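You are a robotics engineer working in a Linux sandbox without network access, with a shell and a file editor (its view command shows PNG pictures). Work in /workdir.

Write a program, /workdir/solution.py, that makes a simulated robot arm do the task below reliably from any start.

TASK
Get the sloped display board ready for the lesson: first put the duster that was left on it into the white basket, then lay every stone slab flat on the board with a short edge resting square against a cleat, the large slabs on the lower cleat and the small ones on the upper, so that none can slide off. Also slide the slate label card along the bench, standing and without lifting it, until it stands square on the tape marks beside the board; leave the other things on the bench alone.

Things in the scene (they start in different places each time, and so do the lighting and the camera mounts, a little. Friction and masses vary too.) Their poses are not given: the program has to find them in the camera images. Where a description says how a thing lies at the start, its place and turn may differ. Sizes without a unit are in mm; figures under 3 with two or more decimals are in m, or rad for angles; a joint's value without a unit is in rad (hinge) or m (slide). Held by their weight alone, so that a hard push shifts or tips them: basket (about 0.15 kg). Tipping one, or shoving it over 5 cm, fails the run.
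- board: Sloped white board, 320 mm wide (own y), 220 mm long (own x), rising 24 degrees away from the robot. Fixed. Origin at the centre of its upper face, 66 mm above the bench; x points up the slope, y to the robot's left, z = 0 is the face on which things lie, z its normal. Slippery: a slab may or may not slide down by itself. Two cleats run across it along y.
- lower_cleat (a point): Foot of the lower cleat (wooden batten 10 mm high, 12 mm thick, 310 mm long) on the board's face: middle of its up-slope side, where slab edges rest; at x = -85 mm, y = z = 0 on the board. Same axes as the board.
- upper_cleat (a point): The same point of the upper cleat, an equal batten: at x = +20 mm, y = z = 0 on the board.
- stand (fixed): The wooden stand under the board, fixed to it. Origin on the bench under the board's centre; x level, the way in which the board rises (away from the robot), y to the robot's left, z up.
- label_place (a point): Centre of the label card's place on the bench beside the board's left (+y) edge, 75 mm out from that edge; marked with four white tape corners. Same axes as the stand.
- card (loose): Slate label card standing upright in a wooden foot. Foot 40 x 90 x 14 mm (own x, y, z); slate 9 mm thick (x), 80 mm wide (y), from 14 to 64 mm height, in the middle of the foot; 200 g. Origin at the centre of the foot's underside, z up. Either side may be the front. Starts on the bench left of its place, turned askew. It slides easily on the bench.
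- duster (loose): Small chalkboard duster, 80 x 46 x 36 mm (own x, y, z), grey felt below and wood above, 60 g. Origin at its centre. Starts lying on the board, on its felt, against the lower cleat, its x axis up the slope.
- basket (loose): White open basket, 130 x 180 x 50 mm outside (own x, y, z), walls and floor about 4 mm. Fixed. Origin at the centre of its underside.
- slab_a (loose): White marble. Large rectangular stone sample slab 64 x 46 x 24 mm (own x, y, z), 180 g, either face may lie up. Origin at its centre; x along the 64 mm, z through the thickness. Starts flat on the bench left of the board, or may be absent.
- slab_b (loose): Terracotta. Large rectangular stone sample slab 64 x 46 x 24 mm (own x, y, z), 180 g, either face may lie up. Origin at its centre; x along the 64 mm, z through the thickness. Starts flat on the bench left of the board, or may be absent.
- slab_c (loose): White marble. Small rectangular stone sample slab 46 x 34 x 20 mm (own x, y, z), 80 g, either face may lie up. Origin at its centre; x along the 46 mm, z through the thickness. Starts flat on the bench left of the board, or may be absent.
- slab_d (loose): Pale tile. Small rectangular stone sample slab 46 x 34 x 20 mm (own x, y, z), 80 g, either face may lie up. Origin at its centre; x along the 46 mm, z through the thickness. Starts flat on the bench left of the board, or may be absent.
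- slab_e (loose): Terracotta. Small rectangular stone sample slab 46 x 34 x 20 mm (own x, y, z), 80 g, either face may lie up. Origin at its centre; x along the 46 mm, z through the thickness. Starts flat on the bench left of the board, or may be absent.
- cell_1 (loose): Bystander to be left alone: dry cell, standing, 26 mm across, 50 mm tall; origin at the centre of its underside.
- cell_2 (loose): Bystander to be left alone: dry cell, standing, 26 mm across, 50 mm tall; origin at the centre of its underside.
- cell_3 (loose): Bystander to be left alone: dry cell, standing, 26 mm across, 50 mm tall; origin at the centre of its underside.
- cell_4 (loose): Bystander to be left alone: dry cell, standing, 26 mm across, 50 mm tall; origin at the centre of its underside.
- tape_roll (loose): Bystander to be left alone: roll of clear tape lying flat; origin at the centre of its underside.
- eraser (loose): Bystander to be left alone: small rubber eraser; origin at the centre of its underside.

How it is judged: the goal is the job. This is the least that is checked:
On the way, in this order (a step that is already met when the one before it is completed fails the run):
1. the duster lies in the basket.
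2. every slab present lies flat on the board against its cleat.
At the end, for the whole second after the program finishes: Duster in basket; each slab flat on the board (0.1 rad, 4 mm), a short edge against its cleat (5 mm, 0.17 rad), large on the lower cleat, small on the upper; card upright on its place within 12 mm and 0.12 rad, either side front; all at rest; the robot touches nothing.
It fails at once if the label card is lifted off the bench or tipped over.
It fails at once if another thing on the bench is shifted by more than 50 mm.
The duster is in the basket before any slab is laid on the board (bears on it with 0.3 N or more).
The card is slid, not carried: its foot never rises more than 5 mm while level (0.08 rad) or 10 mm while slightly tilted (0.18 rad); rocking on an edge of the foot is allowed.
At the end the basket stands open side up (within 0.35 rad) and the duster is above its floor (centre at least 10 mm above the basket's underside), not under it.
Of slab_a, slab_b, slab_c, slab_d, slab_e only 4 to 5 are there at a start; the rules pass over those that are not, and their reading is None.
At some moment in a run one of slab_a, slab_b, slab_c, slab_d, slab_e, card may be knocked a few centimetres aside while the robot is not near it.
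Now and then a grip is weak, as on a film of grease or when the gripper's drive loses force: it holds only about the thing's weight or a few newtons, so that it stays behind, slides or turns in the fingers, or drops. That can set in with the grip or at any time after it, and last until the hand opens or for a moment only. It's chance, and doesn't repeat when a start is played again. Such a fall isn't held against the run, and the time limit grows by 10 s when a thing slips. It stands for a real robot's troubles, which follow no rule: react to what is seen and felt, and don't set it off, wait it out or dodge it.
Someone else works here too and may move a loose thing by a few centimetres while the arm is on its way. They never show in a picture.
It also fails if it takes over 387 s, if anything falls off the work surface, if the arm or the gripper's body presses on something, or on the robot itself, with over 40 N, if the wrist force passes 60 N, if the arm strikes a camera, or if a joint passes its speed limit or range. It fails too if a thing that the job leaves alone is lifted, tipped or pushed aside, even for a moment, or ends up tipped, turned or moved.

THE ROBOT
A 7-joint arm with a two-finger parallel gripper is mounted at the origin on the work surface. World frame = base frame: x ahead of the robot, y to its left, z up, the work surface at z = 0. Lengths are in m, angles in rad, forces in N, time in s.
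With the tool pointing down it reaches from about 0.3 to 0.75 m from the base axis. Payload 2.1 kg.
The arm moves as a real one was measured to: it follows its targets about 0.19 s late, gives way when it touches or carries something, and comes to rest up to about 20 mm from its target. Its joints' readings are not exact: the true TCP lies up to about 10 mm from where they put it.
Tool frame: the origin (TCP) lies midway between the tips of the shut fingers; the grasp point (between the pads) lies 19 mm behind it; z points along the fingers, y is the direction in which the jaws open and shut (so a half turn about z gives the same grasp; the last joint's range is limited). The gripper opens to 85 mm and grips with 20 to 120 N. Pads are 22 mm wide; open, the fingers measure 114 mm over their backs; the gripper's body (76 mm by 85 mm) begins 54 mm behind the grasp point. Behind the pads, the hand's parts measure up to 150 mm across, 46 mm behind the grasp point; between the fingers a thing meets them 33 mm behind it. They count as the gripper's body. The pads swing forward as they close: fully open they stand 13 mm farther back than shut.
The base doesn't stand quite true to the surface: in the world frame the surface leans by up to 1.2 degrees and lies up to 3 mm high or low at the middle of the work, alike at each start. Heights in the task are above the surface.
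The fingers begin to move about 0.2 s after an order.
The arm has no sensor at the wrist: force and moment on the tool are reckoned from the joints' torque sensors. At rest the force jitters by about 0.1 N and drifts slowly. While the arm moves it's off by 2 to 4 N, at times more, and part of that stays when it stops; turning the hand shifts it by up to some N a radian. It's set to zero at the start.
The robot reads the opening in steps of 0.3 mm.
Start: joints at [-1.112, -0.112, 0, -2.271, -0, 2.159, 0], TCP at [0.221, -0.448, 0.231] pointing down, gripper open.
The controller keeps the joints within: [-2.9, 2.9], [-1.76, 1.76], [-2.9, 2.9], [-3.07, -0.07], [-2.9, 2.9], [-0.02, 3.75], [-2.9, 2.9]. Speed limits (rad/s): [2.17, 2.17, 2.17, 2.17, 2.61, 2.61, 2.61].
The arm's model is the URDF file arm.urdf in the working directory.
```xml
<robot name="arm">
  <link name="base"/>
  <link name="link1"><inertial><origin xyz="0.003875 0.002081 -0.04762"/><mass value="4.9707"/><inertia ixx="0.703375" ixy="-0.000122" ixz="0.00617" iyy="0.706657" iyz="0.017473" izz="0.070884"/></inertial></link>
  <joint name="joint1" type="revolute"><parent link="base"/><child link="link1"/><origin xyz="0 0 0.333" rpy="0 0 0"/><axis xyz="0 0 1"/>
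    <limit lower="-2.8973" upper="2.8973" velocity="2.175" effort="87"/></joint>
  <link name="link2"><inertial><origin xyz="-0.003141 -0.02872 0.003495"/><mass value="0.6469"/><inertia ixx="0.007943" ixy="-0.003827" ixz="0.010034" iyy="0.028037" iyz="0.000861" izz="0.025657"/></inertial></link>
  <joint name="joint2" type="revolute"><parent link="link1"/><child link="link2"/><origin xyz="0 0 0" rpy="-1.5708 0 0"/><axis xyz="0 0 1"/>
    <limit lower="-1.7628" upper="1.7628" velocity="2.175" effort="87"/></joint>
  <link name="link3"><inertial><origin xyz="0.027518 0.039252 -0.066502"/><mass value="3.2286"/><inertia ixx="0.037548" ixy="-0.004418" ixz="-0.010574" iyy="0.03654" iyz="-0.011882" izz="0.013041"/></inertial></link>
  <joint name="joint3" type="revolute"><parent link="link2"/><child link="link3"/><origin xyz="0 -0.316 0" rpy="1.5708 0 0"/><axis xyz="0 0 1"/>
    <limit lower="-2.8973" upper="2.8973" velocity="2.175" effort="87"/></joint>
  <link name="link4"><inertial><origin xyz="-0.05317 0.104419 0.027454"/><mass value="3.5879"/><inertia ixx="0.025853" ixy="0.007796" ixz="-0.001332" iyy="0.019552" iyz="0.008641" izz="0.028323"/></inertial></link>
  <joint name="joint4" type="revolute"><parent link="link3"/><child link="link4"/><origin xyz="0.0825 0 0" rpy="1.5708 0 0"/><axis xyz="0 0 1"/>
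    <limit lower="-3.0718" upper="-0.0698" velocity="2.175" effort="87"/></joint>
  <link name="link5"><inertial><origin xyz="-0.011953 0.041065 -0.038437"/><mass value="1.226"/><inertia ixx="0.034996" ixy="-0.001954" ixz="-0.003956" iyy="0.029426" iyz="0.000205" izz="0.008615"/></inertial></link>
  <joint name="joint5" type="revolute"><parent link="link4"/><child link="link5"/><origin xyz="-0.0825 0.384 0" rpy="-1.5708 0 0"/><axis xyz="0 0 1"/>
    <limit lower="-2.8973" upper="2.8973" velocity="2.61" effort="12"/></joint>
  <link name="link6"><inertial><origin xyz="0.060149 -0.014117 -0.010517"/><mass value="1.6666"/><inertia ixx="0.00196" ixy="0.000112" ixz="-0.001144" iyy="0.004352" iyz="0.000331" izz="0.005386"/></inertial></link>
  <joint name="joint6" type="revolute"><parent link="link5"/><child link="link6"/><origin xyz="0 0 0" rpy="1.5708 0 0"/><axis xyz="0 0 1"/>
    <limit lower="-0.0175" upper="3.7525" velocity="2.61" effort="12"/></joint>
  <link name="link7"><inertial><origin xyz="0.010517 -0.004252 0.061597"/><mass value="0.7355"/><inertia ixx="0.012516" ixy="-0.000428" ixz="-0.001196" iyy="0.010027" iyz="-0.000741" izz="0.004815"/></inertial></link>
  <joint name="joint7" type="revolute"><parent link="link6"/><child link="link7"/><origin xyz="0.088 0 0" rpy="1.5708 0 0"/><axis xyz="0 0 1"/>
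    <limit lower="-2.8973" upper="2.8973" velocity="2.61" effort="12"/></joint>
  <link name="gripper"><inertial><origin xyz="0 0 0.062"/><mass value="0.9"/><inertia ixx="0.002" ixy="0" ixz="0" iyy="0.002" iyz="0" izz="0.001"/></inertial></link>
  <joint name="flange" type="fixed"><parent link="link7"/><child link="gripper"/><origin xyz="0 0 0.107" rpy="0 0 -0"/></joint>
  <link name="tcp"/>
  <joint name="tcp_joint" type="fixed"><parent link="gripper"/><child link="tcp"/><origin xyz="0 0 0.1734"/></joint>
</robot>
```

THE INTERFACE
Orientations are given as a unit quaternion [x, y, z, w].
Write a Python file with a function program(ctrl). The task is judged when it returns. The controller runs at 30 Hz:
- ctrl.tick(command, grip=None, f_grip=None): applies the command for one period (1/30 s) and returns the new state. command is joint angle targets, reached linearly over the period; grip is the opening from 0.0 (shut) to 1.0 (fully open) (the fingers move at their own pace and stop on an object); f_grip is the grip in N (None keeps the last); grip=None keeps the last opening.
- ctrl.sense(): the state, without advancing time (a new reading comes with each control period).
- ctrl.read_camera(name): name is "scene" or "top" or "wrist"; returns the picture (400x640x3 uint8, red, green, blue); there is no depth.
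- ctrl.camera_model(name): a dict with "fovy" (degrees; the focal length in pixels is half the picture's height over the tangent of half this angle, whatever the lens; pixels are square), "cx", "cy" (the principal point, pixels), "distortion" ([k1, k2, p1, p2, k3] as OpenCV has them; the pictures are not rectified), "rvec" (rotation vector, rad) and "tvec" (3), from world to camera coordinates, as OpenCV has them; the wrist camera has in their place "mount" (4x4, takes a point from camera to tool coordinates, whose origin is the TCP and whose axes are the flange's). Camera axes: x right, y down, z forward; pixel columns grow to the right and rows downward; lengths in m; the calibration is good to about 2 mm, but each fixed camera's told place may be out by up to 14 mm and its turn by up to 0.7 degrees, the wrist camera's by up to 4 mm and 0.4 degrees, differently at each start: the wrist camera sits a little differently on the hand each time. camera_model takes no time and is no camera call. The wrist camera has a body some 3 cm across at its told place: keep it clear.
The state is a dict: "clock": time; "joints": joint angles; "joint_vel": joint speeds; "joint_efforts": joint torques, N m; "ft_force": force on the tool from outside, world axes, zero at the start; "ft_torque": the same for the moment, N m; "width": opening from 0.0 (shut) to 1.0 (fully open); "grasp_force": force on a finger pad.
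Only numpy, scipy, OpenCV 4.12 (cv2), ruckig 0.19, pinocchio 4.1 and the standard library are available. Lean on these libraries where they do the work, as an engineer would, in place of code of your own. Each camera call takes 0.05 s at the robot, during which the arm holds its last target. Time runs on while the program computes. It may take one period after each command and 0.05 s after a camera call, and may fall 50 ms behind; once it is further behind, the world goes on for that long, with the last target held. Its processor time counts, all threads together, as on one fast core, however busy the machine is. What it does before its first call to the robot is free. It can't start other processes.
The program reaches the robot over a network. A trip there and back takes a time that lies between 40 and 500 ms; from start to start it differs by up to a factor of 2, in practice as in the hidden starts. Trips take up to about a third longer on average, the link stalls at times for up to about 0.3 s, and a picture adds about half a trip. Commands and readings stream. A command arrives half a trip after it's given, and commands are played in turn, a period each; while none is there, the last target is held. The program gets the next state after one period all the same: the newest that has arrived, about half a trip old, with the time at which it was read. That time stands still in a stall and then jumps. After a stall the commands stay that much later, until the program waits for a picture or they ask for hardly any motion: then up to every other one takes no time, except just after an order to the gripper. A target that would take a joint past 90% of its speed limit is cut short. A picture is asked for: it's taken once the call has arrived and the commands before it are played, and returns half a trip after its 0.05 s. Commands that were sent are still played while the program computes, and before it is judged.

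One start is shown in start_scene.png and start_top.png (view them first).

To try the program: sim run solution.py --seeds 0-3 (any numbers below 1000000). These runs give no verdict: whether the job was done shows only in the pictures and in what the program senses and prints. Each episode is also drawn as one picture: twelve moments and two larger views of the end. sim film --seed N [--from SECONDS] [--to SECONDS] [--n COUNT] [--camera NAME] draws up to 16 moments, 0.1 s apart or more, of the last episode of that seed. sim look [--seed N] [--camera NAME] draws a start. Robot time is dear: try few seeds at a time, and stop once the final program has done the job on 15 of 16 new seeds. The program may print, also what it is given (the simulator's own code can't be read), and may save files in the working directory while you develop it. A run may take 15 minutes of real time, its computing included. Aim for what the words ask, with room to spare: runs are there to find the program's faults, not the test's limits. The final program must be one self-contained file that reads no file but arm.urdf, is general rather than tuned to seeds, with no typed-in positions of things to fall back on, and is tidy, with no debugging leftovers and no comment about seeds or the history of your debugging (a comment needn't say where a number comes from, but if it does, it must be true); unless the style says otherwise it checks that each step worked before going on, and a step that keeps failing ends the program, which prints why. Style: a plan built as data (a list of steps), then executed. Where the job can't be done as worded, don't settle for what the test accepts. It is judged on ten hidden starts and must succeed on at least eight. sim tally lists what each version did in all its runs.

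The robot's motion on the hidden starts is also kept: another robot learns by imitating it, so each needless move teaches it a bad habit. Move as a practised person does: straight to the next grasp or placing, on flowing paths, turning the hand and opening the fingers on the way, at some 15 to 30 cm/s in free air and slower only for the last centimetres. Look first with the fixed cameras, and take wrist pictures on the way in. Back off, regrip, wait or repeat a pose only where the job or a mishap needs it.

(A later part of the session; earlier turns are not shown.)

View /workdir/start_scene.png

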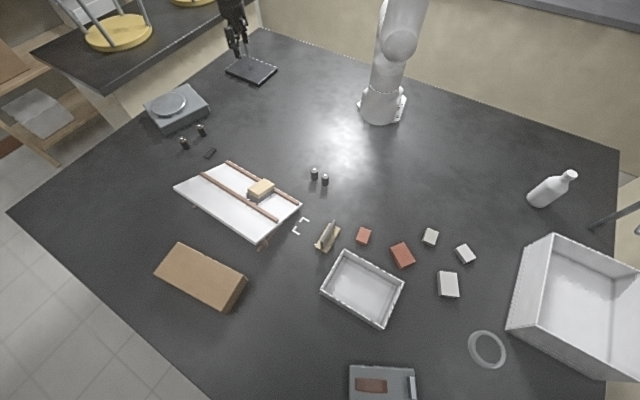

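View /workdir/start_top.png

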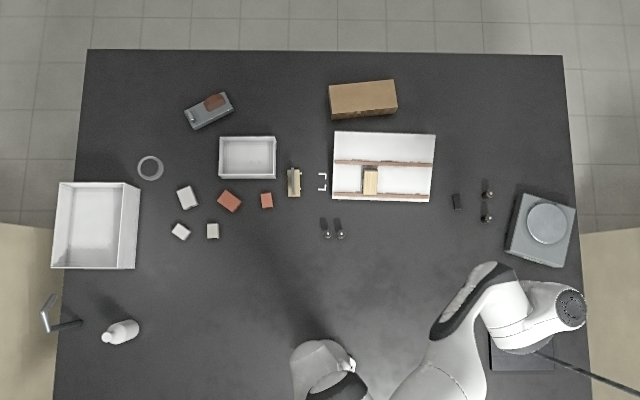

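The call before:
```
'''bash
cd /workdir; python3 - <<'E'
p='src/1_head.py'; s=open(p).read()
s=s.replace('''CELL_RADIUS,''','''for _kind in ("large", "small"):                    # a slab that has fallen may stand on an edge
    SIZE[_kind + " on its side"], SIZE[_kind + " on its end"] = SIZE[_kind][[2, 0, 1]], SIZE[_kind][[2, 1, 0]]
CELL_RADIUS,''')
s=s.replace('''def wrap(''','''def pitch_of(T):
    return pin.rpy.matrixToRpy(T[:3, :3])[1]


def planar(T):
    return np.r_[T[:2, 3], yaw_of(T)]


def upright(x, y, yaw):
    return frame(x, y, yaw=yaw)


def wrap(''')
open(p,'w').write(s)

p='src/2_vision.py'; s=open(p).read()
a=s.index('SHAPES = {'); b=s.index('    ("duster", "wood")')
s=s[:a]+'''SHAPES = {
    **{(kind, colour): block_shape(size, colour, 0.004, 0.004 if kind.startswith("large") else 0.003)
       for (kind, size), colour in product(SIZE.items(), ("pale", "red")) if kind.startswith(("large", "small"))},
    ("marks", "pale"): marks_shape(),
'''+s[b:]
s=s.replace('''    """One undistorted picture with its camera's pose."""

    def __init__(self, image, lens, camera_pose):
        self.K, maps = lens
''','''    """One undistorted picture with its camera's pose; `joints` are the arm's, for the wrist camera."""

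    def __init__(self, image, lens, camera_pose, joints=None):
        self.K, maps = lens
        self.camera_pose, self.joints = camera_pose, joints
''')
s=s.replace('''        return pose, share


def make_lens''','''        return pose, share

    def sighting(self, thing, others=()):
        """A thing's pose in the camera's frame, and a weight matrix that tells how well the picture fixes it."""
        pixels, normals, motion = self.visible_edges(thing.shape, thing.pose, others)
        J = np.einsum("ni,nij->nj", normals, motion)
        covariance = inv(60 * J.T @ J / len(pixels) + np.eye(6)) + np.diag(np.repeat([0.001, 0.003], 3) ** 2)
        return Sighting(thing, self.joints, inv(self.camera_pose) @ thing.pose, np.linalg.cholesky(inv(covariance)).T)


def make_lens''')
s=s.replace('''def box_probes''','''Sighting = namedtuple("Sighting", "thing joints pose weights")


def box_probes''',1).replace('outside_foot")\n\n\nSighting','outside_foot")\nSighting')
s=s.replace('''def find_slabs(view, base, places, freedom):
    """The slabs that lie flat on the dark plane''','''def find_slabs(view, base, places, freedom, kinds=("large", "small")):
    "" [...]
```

```text
UNDEFINED {'BENCH', 'TOP', 'UNKNOWN_PLACE', 'MOUNT', 'JOINTS'}
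0 0.3 err [-0. -0.  0.]  board:0.89[ 0.5 -0.3 -0. ]p0.00 basket:0.93[-1.4 -3.5  0. ]p-0.00 duster:0.87[ 5.5 -4.6  0. ]p0.00 small:0.89[-1.8 -1.1  0. ]p-0.00 large:0.90[ 0.4  1.4 -0. ]p-0.00 small:0.85[ 1.6 -2.2  0. ]p-0.00 large:0.84[ 1.3 -1.9 -0. ]p-0.00 small:0.98[ 2.8 -0.1 -0. ]p-0.00 large:0.69[ 0.8  3.4 -0. ]p-0.00 small:0.43[0.4 8.7 0. ]p-0.00 card:0.86[-1.2 -0.2  0. ]p0.00
1 3.7 err [-0.4  0.8 -2. ]  board:0.94[ 1.  -1.   1.9]p-0.00 board:0.92[ 0.1  0.  -0.3]p-0.00 duster:0.89[ 5.  -1.5  0. ]p0.00
2 8.9 err [ 1.1 -1.   0.2]  duster:1.00[-0.5  0.3  0.2]p-0.01 basket:1.00[ 3.  -0.7 -0.5]p-0.00
3 11.1 err [-1.1 -1.  -0.7] 
4 13.7 err [3.5 0.8 0.5]  small:0.85[-1.7 -1.5  1.4]p-0.00 small:0.81[ 1.8  0.3 -1.4]p0.00
5 20.2 err [-0.6 -2.8  0.1]  small:0.71[ 2.5  1.4 -3. ]p-0.05 board:0.64[-0.1 -2.  -2.6]p0.00 board:0.85[-4.3 -0.2 -2.4]p0.00
6 23.1 err [ 0.2 -0.1  0.2]  board:0.90[-4.2  1.4  1.2]p0.00 board:0.89[-0.  -0.1 -0.2]p0.00 small:0.69[-0.8 -1.6 -0. ]p0.00
7 28.0 err [ 1.   1.3 -0.6]  large:0.87[-0.9 -1.8  1.6]p-0.00 small:1.00[ 0.5  2.9 -2.4]p0.00
8 35.0 err [-2.2 -0.2 -3.8]  large:0.98[-0.1 -0.5 -1.3]p-0.05 board:0.96[ 3.4  4.2 -0.1]p-0.00 board:0.96[ 0.1 -0.1 -0.1]p-0.00
9 37.9 err [ 0.1 -0.1  0.1]  board:0.95[ 1.1  0.3 -1.5]p-0.00 board:0.95[ 0.1 -0.1 -0.1]p-0.00 large:0.85[ 0.  -0.1 -0. ]p-0.00
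10 42.4 err [-0.4  2.2 -1.7]  small:0.92[ 2.5 -1.4 -0.3]p-0.00
11 48.7 err [-0.1 -2.4 -0.5]  small:0.98[ 1.8 -0.   0.2]p-0.01 board:0.67[ 3.  -8.7 -5.5]p0.00 board:0.68[-0.  -0.  -0.1]p0.00
12 51.7 err [ 0.2 -0.1  0.3]  board:0.90[-4.3  5.6  1.5]p0.00 board:0.92[-0.1  0.2  0.1]p0.00 small:0.64[ 1.4 -2.1  0. ]p-0.00
13 55.8 err [ 1.8  0.1 -0.6]  large:0.74[-1.  -0.8 -0.8]p0.00
14 57.2 err [ 1.4  0.2 -0.4]  large:1.00[0.4 1.5 1.6]p-0.00
15 63.0 err [-1.6 -1.  -2.5]  large:1.00[ 0.  -0.3 -0.5]p-0.01 board:0.80[ 1.3 -6.2  1.9]p0.00 board:0.84[-0.6  1.7  1.9]p0.00
Traceback (most recent call last):
  File "/workdir/dev/show.py", line 35, in <module>
    print('calib',L['pics'][-1]['x'][:22]*1e3)
                  ~~~~~~~~~~~~~^^^^^
KeyError: 'x'
```

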